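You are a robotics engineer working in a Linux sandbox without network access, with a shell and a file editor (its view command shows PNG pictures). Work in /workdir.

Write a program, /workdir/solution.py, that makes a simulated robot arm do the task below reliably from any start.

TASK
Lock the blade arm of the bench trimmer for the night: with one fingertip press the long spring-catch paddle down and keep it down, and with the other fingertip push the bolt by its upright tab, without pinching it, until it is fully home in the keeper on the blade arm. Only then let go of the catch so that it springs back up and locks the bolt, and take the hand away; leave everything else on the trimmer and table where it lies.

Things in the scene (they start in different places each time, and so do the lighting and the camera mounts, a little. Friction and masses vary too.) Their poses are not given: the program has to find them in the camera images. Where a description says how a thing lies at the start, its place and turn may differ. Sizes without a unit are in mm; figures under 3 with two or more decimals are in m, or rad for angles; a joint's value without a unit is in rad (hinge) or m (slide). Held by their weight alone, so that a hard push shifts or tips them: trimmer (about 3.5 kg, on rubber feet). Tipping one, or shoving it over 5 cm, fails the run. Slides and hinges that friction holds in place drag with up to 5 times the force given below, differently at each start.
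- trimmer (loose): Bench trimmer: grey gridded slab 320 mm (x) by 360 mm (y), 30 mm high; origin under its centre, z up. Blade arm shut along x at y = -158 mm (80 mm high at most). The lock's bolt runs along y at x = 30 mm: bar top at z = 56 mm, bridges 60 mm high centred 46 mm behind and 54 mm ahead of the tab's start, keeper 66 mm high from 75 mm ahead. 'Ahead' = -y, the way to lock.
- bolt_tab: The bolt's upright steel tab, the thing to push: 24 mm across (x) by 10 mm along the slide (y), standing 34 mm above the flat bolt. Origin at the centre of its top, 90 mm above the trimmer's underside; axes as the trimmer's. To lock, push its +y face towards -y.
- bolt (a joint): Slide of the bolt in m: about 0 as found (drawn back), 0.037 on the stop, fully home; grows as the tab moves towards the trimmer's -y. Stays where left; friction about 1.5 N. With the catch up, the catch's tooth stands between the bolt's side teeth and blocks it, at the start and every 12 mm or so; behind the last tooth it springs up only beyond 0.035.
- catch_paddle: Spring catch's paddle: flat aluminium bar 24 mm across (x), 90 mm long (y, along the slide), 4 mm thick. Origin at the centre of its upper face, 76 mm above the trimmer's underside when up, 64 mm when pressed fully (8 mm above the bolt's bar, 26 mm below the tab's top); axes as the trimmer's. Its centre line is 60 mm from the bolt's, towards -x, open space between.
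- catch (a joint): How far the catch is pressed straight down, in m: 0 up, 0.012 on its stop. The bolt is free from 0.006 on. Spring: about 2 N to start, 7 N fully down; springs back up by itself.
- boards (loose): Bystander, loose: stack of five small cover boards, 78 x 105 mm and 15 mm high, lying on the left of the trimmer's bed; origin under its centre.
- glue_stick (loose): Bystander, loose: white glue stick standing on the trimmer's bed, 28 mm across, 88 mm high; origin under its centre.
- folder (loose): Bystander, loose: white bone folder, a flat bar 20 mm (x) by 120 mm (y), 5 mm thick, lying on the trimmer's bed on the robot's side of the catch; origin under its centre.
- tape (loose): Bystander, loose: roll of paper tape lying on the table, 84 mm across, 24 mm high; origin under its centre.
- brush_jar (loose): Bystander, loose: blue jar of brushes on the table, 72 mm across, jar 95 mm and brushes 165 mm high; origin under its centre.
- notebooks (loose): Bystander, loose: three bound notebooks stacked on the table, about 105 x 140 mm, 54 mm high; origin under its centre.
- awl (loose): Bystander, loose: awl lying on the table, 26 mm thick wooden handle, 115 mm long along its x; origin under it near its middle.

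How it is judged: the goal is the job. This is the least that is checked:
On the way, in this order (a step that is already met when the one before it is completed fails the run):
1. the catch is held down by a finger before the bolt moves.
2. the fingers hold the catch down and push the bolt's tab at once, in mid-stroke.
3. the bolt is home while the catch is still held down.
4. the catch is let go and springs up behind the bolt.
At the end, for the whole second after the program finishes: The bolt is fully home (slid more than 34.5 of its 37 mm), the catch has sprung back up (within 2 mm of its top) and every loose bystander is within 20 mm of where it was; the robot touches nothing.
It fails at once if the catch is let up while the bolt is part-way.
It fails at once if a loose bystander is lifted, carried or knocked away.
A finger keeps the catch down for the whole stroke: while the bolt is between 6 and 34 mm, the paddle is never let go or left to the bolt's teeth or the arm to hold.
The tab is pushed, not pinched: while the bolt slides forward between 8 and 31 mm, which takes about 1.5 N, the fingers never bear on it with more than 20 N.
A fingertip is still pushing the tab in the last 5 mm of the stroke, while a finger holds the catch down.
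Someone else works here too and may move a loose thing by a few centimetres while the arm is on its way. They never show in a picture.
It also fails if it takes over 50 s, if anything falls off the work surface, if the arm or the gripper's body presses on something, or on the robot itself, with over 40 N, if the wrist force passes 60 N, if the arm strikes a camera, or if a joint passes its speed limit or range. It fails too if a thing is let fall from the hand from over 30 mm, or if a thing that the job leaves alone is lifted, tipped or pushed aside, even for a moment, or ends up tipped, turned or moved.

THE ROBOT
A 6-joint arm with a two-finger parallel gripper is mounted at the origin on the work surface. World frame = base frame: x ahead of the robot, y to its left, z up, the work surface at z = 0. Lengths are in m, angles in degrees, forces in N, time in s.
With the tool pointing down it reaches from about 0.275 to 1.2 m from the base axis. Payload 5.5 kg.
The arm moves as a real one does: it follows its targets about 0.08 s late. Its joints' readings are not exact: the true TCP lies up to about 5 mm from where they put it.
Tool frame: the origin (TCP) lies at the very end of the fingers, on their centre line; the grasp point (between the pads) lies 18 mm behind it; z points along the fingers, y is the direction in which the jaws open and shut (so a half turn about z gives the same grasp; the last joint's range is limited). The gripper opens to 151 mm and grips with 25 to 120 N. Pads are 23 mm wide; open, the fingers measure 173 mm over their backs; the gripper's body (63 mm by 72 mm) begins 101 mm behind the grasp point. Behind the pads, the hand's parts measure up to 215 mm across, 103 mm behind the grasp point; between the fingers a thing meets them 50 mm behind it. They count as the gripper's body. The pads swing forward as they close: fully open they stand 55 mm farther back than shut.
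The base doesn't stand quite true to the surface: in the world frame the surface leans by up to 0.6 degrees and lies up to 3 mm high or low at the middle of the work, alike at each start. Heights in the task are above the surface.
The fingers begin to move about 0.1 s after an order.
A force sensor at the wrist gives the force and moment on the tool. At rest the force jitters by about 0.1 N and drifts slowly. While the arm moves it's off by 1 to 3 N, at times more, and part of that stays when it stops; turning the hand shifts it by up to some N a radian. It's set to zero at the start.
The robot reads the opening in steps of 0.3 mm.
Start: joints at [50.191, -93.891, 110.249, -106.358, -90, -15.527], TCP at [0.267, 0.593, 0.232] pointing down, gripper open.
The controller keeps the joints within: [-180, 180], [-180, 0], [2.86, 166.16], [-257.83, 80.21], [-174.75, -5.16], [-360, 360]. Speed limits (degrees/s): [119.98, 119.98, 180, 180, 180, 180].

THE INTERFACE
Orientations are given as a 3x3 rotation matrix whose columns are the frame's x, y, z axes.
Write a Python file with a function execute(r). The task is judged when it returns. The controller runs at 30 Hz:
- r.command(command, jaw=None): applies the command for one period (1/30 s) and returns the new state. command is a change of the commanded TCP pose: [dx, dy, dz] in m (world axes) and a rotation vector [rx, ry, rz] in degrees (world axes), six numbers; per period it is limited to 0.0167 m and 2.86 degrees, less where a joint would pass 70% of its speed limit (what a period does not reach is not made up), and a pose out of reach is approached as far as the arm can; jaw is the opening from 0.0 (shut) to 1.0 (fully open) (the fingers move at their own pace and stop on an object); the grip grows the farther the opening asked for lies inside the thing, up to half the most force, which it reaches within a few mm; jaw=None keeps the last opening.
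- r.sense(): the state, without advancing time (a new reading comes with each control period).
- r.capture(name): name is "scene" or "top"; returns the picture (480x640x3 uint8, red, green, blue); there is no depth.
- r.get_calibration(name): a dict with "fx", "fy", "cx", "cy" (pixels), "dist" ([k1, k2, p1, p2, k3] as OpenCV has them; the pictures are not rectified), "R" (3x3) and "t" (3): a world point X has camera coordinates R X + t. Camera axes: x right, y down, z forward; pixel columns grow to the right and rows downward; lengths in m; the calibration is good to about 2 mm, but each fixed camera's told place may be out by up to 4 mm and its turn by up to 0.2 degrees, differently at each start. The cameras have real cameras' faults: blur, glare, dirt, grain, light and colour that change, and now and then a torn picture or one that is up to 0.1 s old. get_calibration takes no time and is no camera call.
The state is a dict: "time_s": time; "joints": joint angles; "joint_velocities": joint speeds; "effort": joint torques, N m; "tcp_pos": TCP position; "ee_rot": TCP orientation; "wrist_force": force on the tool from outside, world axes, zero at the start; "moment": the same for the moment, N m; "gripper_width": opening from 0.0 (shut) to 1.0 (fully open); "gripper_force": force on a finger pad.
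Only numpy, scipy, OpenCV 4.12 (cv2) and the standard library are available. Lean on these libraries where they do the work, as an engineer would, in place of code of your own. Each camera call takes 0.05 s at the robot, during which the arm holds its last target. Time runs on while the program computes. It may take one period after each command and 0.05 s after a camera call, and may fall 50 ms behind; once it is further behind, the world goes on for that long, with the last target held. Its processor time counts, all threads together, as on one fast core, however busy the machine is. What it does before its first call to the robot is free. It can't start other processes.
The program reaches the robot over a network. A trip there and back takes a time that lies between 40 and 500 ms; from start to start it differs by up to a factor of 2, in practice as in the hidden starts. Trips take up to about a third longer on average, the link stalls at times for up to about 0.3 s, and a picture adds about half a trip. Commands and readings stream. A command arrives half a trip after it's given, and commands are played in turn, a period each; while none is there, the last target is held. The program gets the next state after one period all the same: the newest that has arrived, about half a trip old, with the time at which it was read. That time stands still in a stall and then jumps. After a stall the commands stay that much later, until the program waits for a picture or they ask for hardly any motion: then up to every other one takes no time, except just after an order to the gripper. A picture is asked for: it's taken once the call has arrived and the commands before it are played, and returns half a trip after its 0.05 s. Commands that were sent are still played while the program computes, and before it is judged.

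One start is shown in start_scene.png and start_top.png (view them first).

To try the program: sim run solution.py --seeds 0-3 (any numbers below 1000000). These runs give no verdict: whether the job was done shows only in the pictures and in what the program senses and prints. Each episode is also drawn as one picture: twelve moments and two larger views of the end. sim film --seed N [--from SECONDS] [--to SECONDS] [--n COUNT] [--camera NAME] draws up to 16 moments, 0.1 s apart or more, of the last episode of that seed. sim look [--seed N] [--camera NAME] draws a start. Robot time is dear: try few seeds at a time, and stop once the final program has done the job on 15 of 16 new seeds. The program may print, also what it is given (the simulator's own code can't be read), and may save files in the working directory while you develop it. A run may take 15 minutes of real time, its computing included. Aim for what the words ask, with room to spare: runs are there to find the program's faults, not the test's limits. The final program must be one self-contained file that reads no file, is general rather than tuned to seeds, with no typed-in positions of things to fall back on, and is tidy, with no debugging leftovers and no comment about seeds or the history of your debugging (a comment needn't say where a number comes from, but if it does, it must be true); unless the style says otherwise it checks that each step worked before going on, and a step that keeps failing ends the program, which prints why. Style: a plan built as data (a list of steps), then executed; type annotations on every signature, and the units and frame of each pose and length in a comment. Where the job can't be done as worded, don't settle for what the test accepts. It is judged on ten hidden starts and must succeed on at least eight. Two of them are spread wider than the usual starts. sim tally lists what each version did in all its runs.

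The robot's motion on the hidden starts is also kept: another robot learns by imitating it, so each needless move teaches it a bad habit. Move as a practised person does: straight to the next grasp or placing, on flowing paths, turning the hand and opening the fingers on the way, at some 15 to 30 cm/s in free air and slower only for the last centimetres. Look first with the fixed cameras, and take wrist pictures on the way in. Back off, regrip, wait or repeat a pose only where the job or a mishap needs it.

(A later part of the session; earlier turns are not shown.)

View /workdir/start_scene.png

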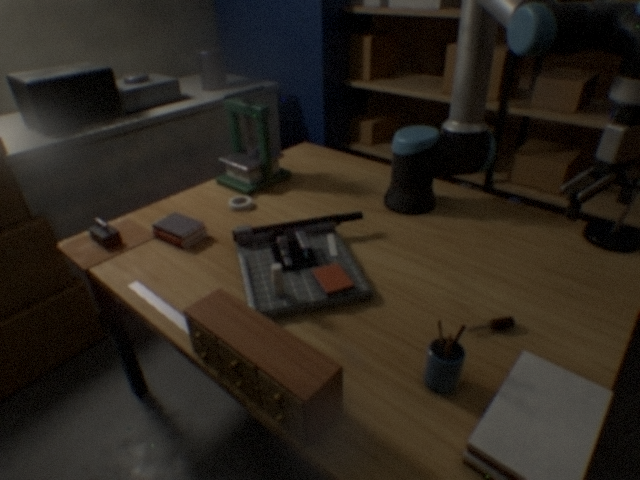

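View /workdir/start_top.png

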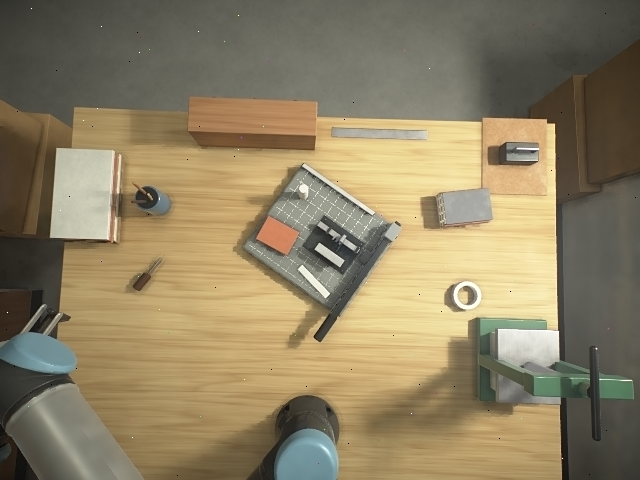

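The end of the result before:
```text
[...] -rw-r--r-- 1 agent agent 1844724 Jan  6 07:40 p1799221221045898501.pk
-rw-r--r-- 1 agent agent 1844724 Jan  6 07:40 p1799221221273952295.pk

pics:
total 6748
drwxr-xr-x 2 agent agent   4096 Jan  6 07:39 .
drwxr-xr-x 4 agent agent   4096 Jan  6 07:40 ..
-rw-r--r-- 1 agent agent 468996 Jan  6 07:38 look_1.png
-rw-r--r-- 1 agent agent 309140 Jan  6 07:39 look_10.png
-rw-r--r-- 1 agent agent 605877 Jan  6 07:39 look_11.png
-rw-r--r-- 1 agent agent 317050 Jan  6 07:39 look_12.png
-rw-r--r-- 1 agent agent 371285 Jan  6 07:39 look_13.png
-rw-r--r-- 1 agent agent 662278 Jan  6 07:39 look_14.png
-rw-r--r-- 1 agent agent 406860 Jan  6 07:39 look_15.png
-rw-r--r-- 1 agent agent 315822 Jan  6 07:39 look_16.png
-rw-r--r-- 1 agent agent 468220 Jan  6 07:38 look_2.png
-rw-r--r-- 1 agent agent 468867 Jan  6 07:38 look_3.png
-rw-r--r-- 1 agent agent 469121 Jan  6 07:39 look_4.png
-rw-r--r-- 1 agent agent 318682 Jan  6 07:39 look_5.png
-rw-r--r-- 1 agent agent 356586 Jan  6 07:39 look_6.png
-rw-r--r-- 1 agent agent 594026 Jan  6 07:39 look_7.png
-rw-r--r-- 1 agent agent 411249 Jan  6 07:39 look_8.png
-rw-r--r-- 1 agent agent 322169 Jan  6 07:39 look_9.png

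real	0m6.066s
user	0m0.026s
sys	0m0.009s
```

```bash
cd /workdir; cat > dev.py <<'E'
import numpy as np, cv2, pickle, glob
def proj(c,P):
    R=np.array(c['R']);X=P@R.T+np.array(c['t']);x=X[...,0]/X[...,2];y=X[...,1]/X[...,2]
    r2=x*x+y*y;k=c['dist'];f=1+k[0]*r2+k[1]*r2*r2
    return np.stack([c['fx']*x*f+c['cx'],c['fy']*y*f+c['cy']],-1)
def tw(p,P):
    c,s=np.cos(p[2]),np.sin(p[2]);return np.stack([p[0]+c*P[...,0]-s*P[...,1],p[1]+s*P[...,0]+c*P[...,1],P[...,2]],-1)
def rect(im,c,p,z,ex=(-.3,.2),ey=(-.22,.22),res=.0005):
    # rows: x descending; cols: y descending
    X,Y=np.meshgrid(np.arange(ex[1],ex[0],-res),np.arange(ey[1],ey[0],-res),indexing='ij')
    uv=proj(c,tw(p,np.stack([X,Y,0*X+z],-1))).astype('float32')
    return cv2.remap(im,uv[...,0],uv[...,1],cv2.INTER_CUBIC)
def load(pat='data/p*.pk'): return [pickle.load(open(f,'rb')) for f in sorted(glob.glob(pat))]
E
cat > a1.py <<'E'
from dev import *
from scipy.optimize import minimize
from scipy.ndimage import map_coordinates
D=load()
out=[]
for d in D:
    g=cv2.cvtColor(d['top'],cv2.COLOR_RGB2GRAY).astype('f4')
    W=rect(g,d['ctop'],(0,0,0),.076,(.2,1),(-.5,.5),.002)
    best=(-1,)
    for a in np.radians(np.arange(-90,90,3)):
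        X,Y=np.meshgrid(np.arange(30,-31,-1)*.002,np.arange(30,-31,-1)*.002,indexing='ij')
        x=np.cos(a)*X+np.sin(a)*Y;y=-np.sin(a)*X+np.cos(a)*Y
        T=((abs(x)<.012)&(abs(y)<.045)).astype('f4');M=((abs(x)<.024)&(abs(y)<.057))
        T=(T-T[M].mean())*M
        S=cv2.matchTemplate(np.log(W.clip(0)+10),T.astype('f4'),cv2.TM_CCORR)
        _,m,_,l=cv2.minMaxLoc(S)
        if m>best[0]:best=(m,1-.002*(l[1]+30),.5-.002*(l[0]+30),a)
    x,y=np.meshgrid(np.arange(-.02,.0201,.001),np.arange(-.053,.0531,.001));T=((abs(x)<.012)*1.+(abs(x)<.0121))*((abs(y)<.045)*1.+(abs(y)<.0451))
    def f(p):
        uv=proj(d['ctop'],tw(p*[1e-3,1e-3,1e-2],np.stack([x,y,0*x+.076],-1)))
        v=map_coordinates(g,[uv[...,1],uv[...,0]],order=1);return -np.corrcoef(v.ravel(),T.ravel())[0,1]
    p0=np.array(best[1:])/[1e-3,1e-3,1e-2]
    o=minimize(f,p0,method='Nelder-Mead',options=dict(initial_simplex=p0+np.vstack([np.zeros(3),np.eye(3)])));p=o.x*[1e-3,1e-3,1e-2];print(p,np.degrees(p[2]),o.fun)
    out.append(p)
np.save('pad.npy',out)
ims=[rect(d['top'],d['ctop'],p,.06,(-.06,.12),(-.13,.1),.00025) for d,p in zip(D,out)]
for i in ims:
    for k in range(0,i.shape[1],40): cv2.line(i,(k,0),(k,12 if k%200 else 25),(255,0,0))
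    for k in range(0,i.shape[0],40): cv2.line(i,(0,k),(12 if (k-80)%200 else 25,k),(255,0,0))
cv2.imwrite('z.png',np.vstack([np.hstack(ims[:2]),np.hstack(ims[2:])])[...,::-1])
E
python3 a1.py
```

View /workdir/z.png

```text
[ 0.59660715 -0.04344168 -0.05689286] -3.259720921804312 -0.9512463434238287
[0.44732148 0.02730597 0.37894791] 21.712116045924187 -0.9586578139888007
[ 0.60718084 -0.03043152  0.48543467] 27.81335795539901 -0.9634621690697011
[ 0.58026292 -0.08824609 -0.87071569] -49.88833412504731 -0.9713367768050473
```

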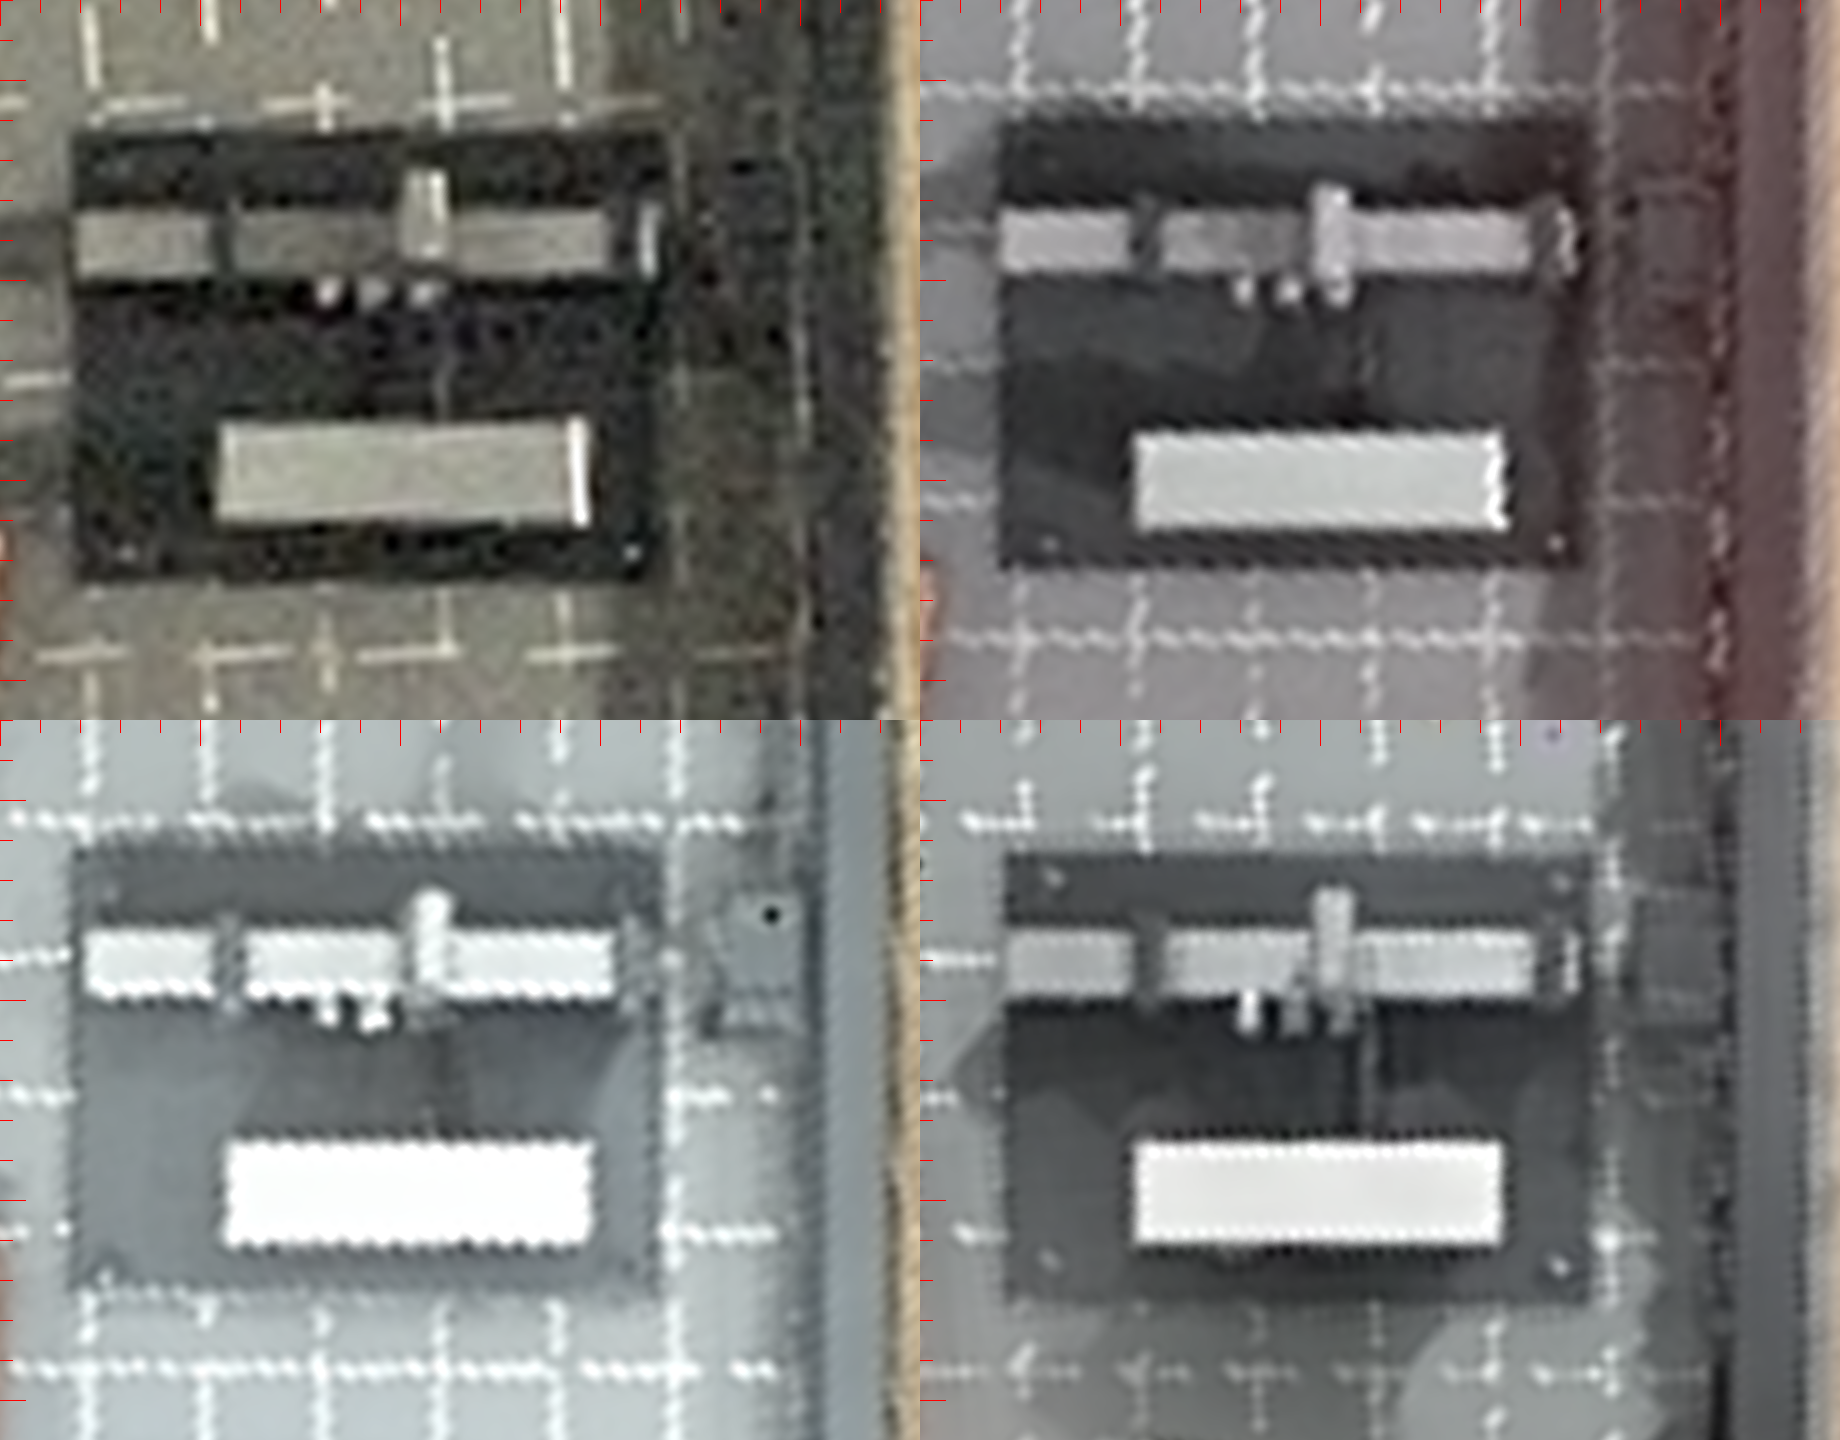

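```bash
cd /workdir; cat > a2.py <<'E'
from dev import *
D=load();P=np.load('pad.npy')
def grid(i,ex,ey,res):
    for y in np.arange(-30,31,2)*.01:
        k=int(round((ey[1]-y)/res)); cv2.line(i,(k,0),(k,10),(255,0,0)); cv2.putText(i,'%d'%round(y*1000),(k-12,22),0,.35,(255,0,0))
        k=int(round((ex[1]-y)/res)); cv2.line(i,(0,k),(10,k),(255,0,0)); cv2.putText(i,'%d'%round(y*1000),(12,k+4),0,.35,(255,0,0))
    return i
ex=(-.26,.22);ey=(-.16,.27)
ims=[grid(rect(d['top'],d['ctop'],p,.03,ex,ey,.0005),ex,ey,.0005) for d,p in zip(D,P)]
cv2.imwrite('z.png',np.vstack([np.hstack(ims[:2]),np.hstack(ims[2:])])[...,::-1])
ims=[cv2.resize(cv2.normalize(d['scene'][160:380,170:440],None,0,300,cv2.NORM_MINMAX),None,fx=3.4,fy=3.4,interpolation=cv2.INTER_CUBIC) for d in D]
cv2.imwrite('z2.png',np.vstack([np.hstack(ims[:2]),np.hstack(ims[2:])])[...,::-1])
E
python3 a2.py
```

View /workdir/z.png

View /workdir/z2.png

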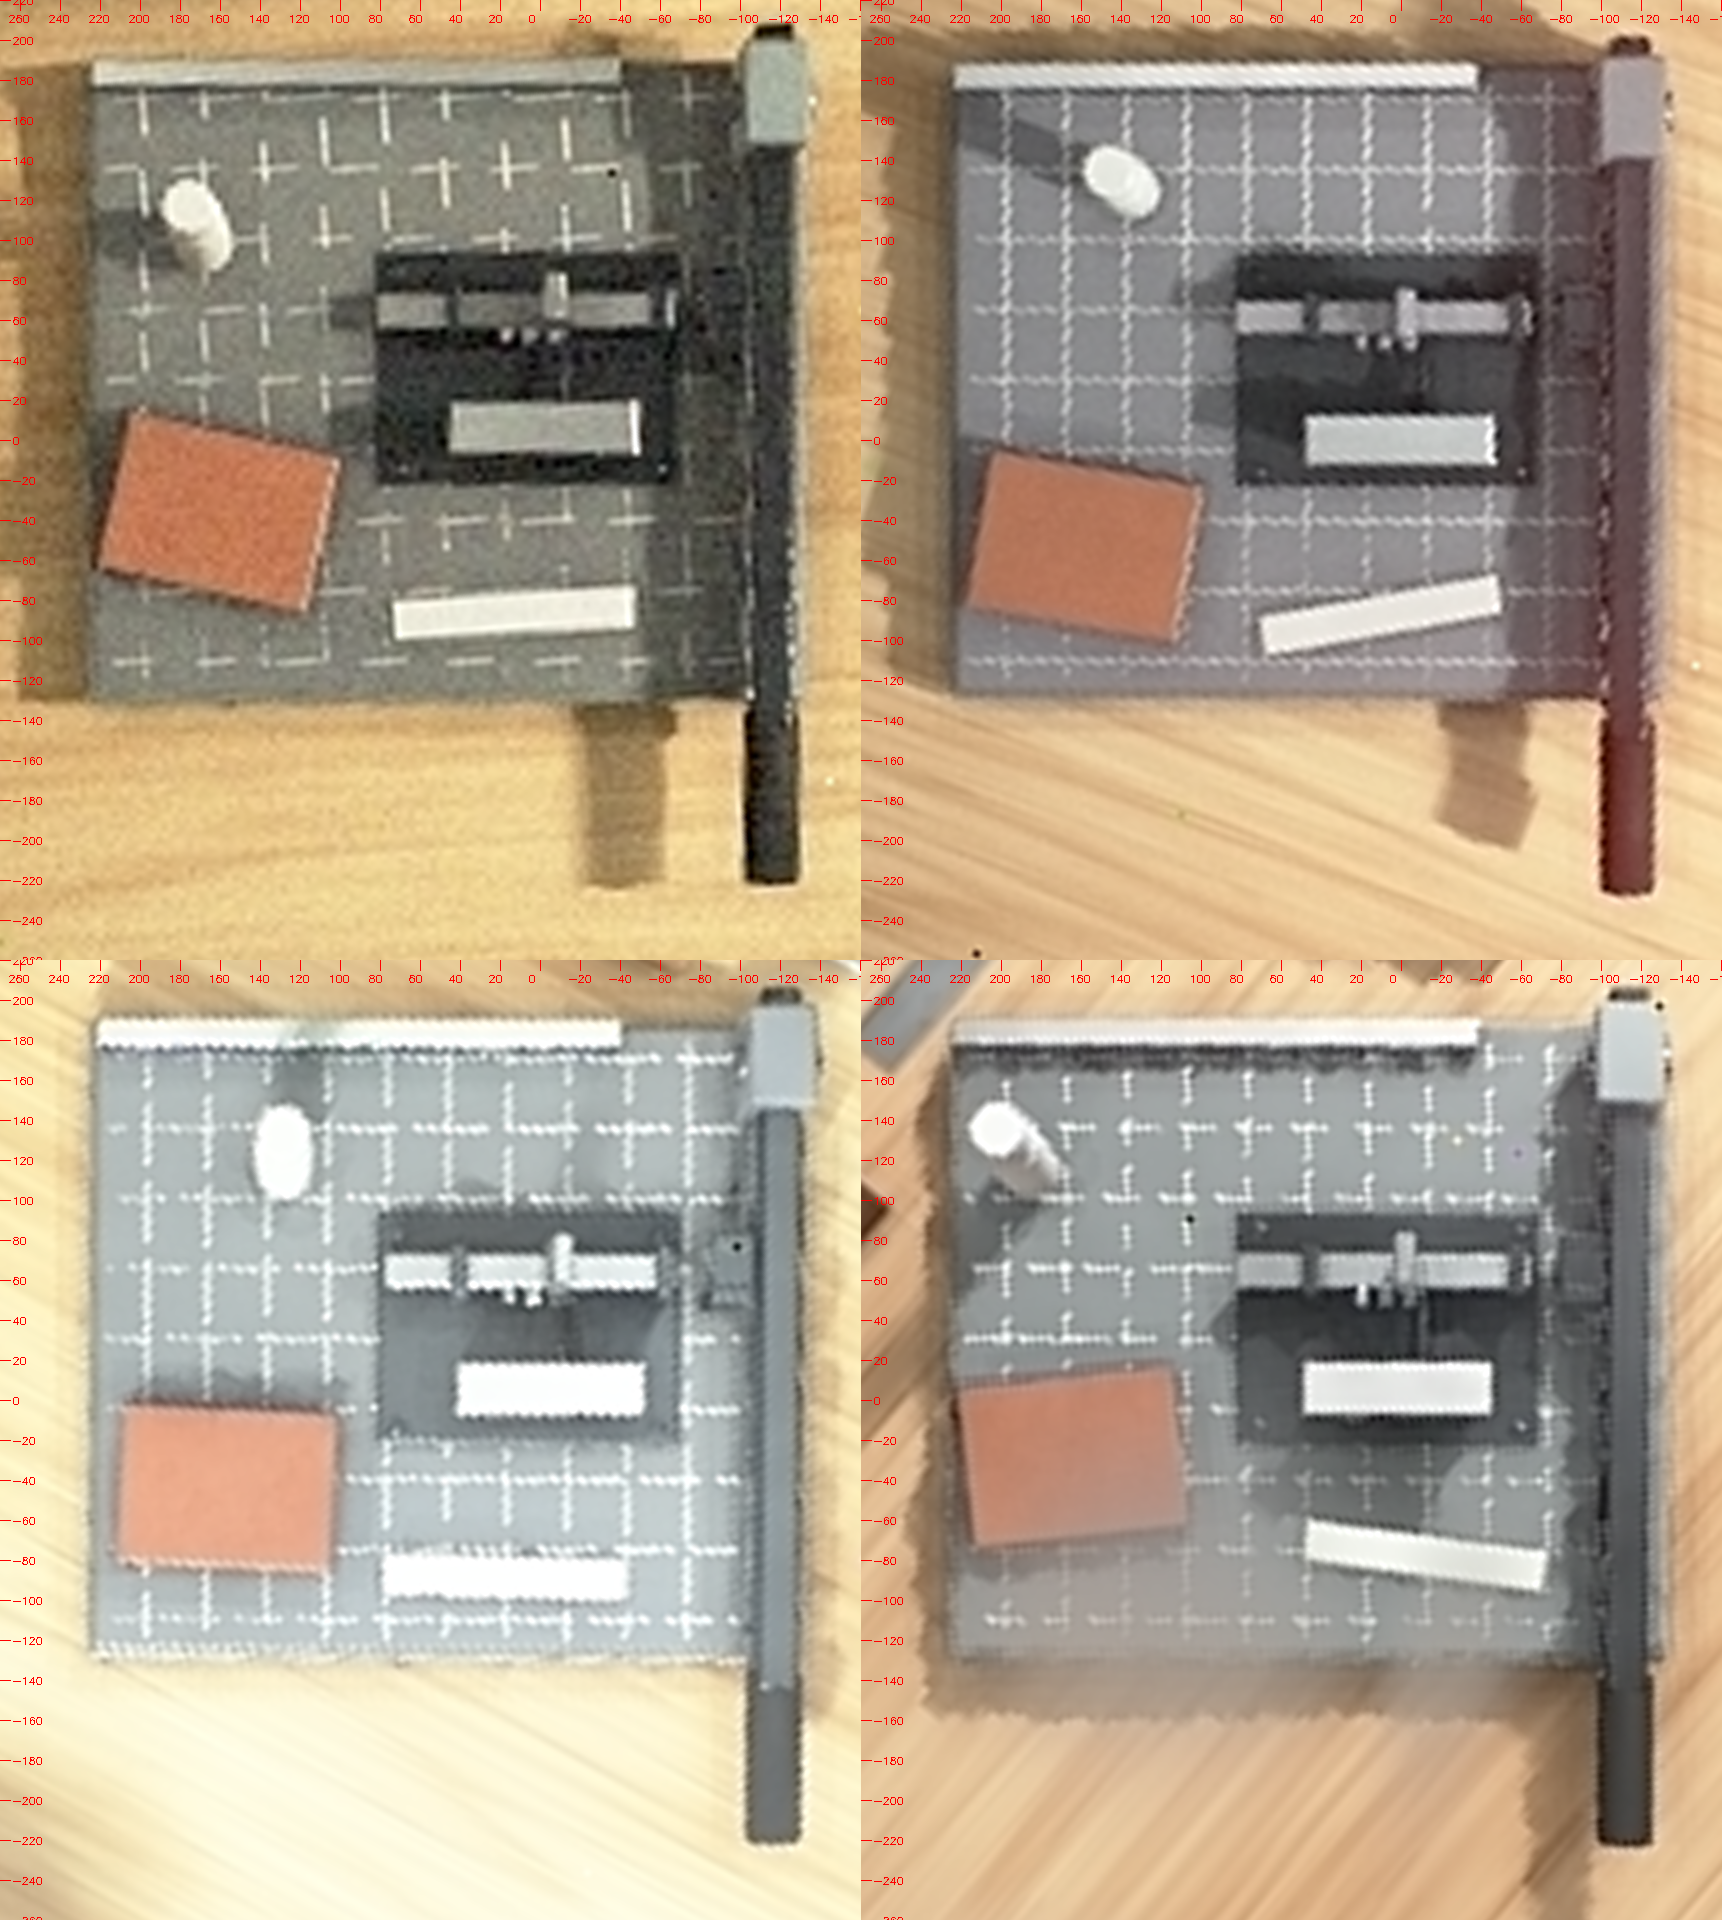

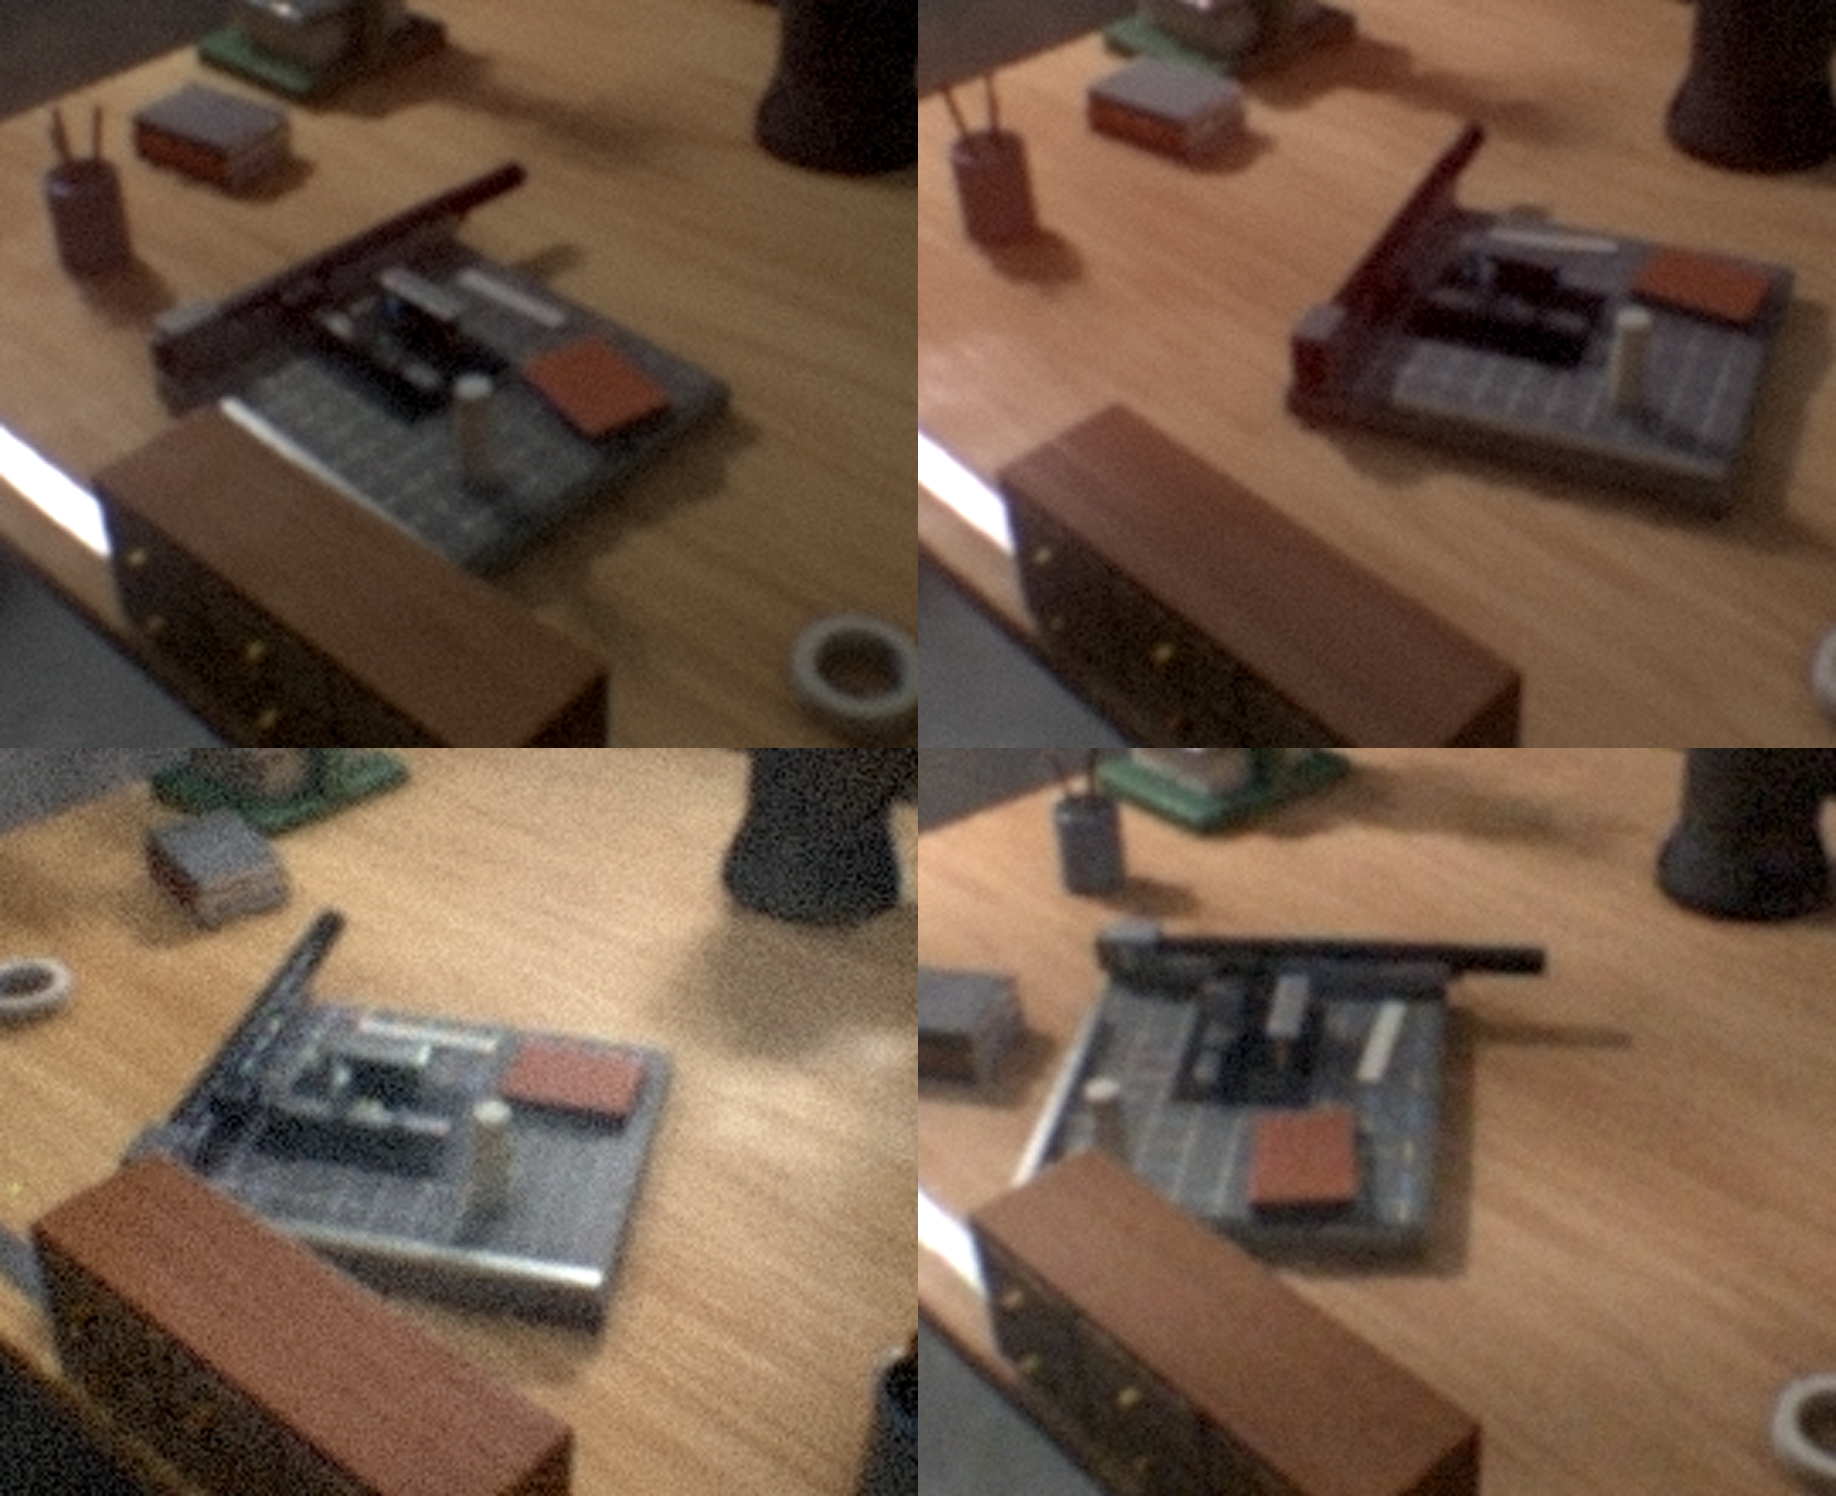

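```bash
cd /workdir; cat > probe2.py <<'E'
import numpy as np, pickle, time, cv2, sys
sys.path.insert(0,'/workdir')
from scipy.spatial.transform import Rotation as Rot
def proj(c,P):
    R=np.array(c['R']);X=P@R.T+np.array(c['t']);x=X[...,0]/X[...,2];y=X[...,1]/X[...,2]
    r2=x*x+y*y;k=c['dist'];f=1+k[0]*r2+k[1]*r2*r2
    return np.stack([c['fx']*x*f+c['cx'],c['fy']*y*f+c['cy']],-1)
def find(im,c):
    g=cv2.cvtColor(im,cv2.COLOR_RGB2GRAY).astype('f4');res=.003
    X,Y=np.meshgrid(np.arange(.25,.95,res),np.arange(-.45,.45,res),indexing='ij')
    uv=proj(c,np.stack([X,Y,0*X+.06],-1)).astype('f4');W=cv2.remap(g,uv[...,0],uv[...,1],1)
    best=(-1,)
    A,B=np.meshgrid(np.arange(-35,36)*res,np.arange(-35,36)*res,indexing='ij')
    for a in np.radians(np.arange(-70,70,2)):
        x=(np.cos(a)*A+np.sin(a)*B)*1e3;y=(-np.sin(a)*A+np.cos(a)*B)*1e3-40
        box=lambda a,b,c,d:(x>a)&(x<b)&(y>c)&(y<d)
        T=np.full(x.shape,.5,'f4');T[box(-51,63,-111,39)]=0;T[box(-42,-18,-88,2)]=1;T[box(22,38,-96,37)]=.8
        _,m,_,l=cv2.minMaxLoc(cv2.matchTemplate(W,T,cv2.TM_CCOEFF_NORMED))
        if m>best[0]:best=(m,.25+res*(l[1]+35)-.04*np.sin(a),-.45+res*(l[0]+35)+.04*np.cos(a),a)
    return best
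def execute(r):
    d={'shots':[],'log':[]}
    for n in ('top','scene'): d[n]=r.capture(n); d['c'+n]=r.get_calibration(n)
    m,x,y,a=find(d['top'],d['ctop']);print(m,x,y,np.degrees(a));d['pose']=(x,y,a)
    s=r.sense();p0=s['tcp_pos'].copy();R0=s['ee_rot']
    turn=(a-np.arctan2(R0[1,1],R0[0,1])+np.pi/2)%np.pi-np.pi/2
    g=np.array([x+.016*np.sin(a),y-.016*np.cos(a),.105])
    C=np.array([p0,(p0+g)/2,g,g]);C[1:3,2]=.25
    N=100;cur=p0;ca=0
    for i in range(1,N+1):
        u=i/N;u=u*u*(3-2*u);p=np.array([(1-u)**3,3*u*(1-u)**2,3*u*u*(1-u),u**3])@C
        s=r.command([*(p-cur),0,0,np.degrees(turn*u-ca)],49/151);cur=p;ca=turn*u;d['log'].append(s)
        if i in (30,50,70,100): d['shots'].append((r.sense(),r.capture('top'),r.capture('scene')))
    for i in range(20): d['log'].append(r.command([0]*6))
    d['shots'].append((r.sense(),r.capture('top'),r.capture('scene')))
    pickle.dump(d,open(f'data/q{time.time_ns()}.pk','wb'))
E
sim run probe2.py --seeds 4-9
cat > a3.py <<'E'
from dev import *
D=load('data/q*')
for n,k,sl in (('top',1,np.s_[90:410,150:470]),('scene',2,np.s_[110:400,150:470])):
    rows=[np.hstack([d[n][sl]]+[s[k][sl] for s in d['shots']]) for d in D]
    im=np.vstack(rows)
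    if k==2: im=(255*(im/255.)**.6).astype('u1')
    cv2.imwrite(f'z{k}.png',im[...,::-1])
E
python3 a3.py
```

View /workdir/z1.png

View /workdir/z2.png

```text
seed 4: ran (7.72 s, 0.09 s of it while the program computed)
  peaks (forces smoothed over 0.04 s; joint_speed as a share of its limit): {'wrist_N': 4.76, 'joint_speed': 0.32}
  printed:
    0.6538421511650085 0.5123959798681 0.09097563308076381 -2.0
seed 5: ran (7.54 s, 0.07 s of it while the program computed)
  peaks (forces smoothed over 0.04 s; joint_speed as a share of its limit): {'wrist_N': 5.9, 'joint_speed': 0.41}
  printed:
    0.7052432298660278 0.510790258949765 -0.03209743798960704 -4.0
seed 6: ran (8.39 s, 0.07 s of it while the program computed)
  peaks (forces smoothed over 0.04 s; joint_speed as a share of its limit): {'wrist_N': 5.91, 'joint_speed': 0.41}
  printed:
    0.6903123259544373 0.5218188614692939 -0.02921912418526907 6.000000000000001
seed 7: ran (7.57 s, 0.07 s of it while the program computed)
  peaks (forces smoothed over 0.04 s; joint_speed as a share of its limit): {'wrist_N': 5.24, 'joint_speed': 0.37}
  printed:
    0.6658899188041687 0.4793959798681 0.03997563308076383 -2.0
seed 8: ran (8.02 s, 0.05 s of it while the program computed)
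  peaks (forces smoothed over 0.04 s; joint_speed as a share of its limit): {'wrist_N': 3.84, 'joint_speed': 0.31}
  printed:
    0.6888909935951233 0.4342884956125384 0.21664177772475912 40.0
seed 9: ran (7.52 s, 0.07 s of it while the program computed)
  peaks (forces smoothed over 0.04 s; joint_speed as a share of its limit): {'wrist_N': 5.91, 'joint_speed': 0.41}
  printed:
    0.7093974351882935 0.5209745057673201 -0.02754953216246725 16.0
seed 4 drawn, picture: /workdir/pics/film_10_4.png
seed 5 drawn, picture: /workdir/pics/film_10_5.png
seed 6 drawn, picture: /workdir/pics/film_10_6.png
seed 7 drawn, picture: /workdir/pics/film_10_7.png
seed 8 drawn, picture: /workdir/pics/film_10_8.png
seed 9 drawn, picture: /workdir/pics/film_10_9.png
6 run
```

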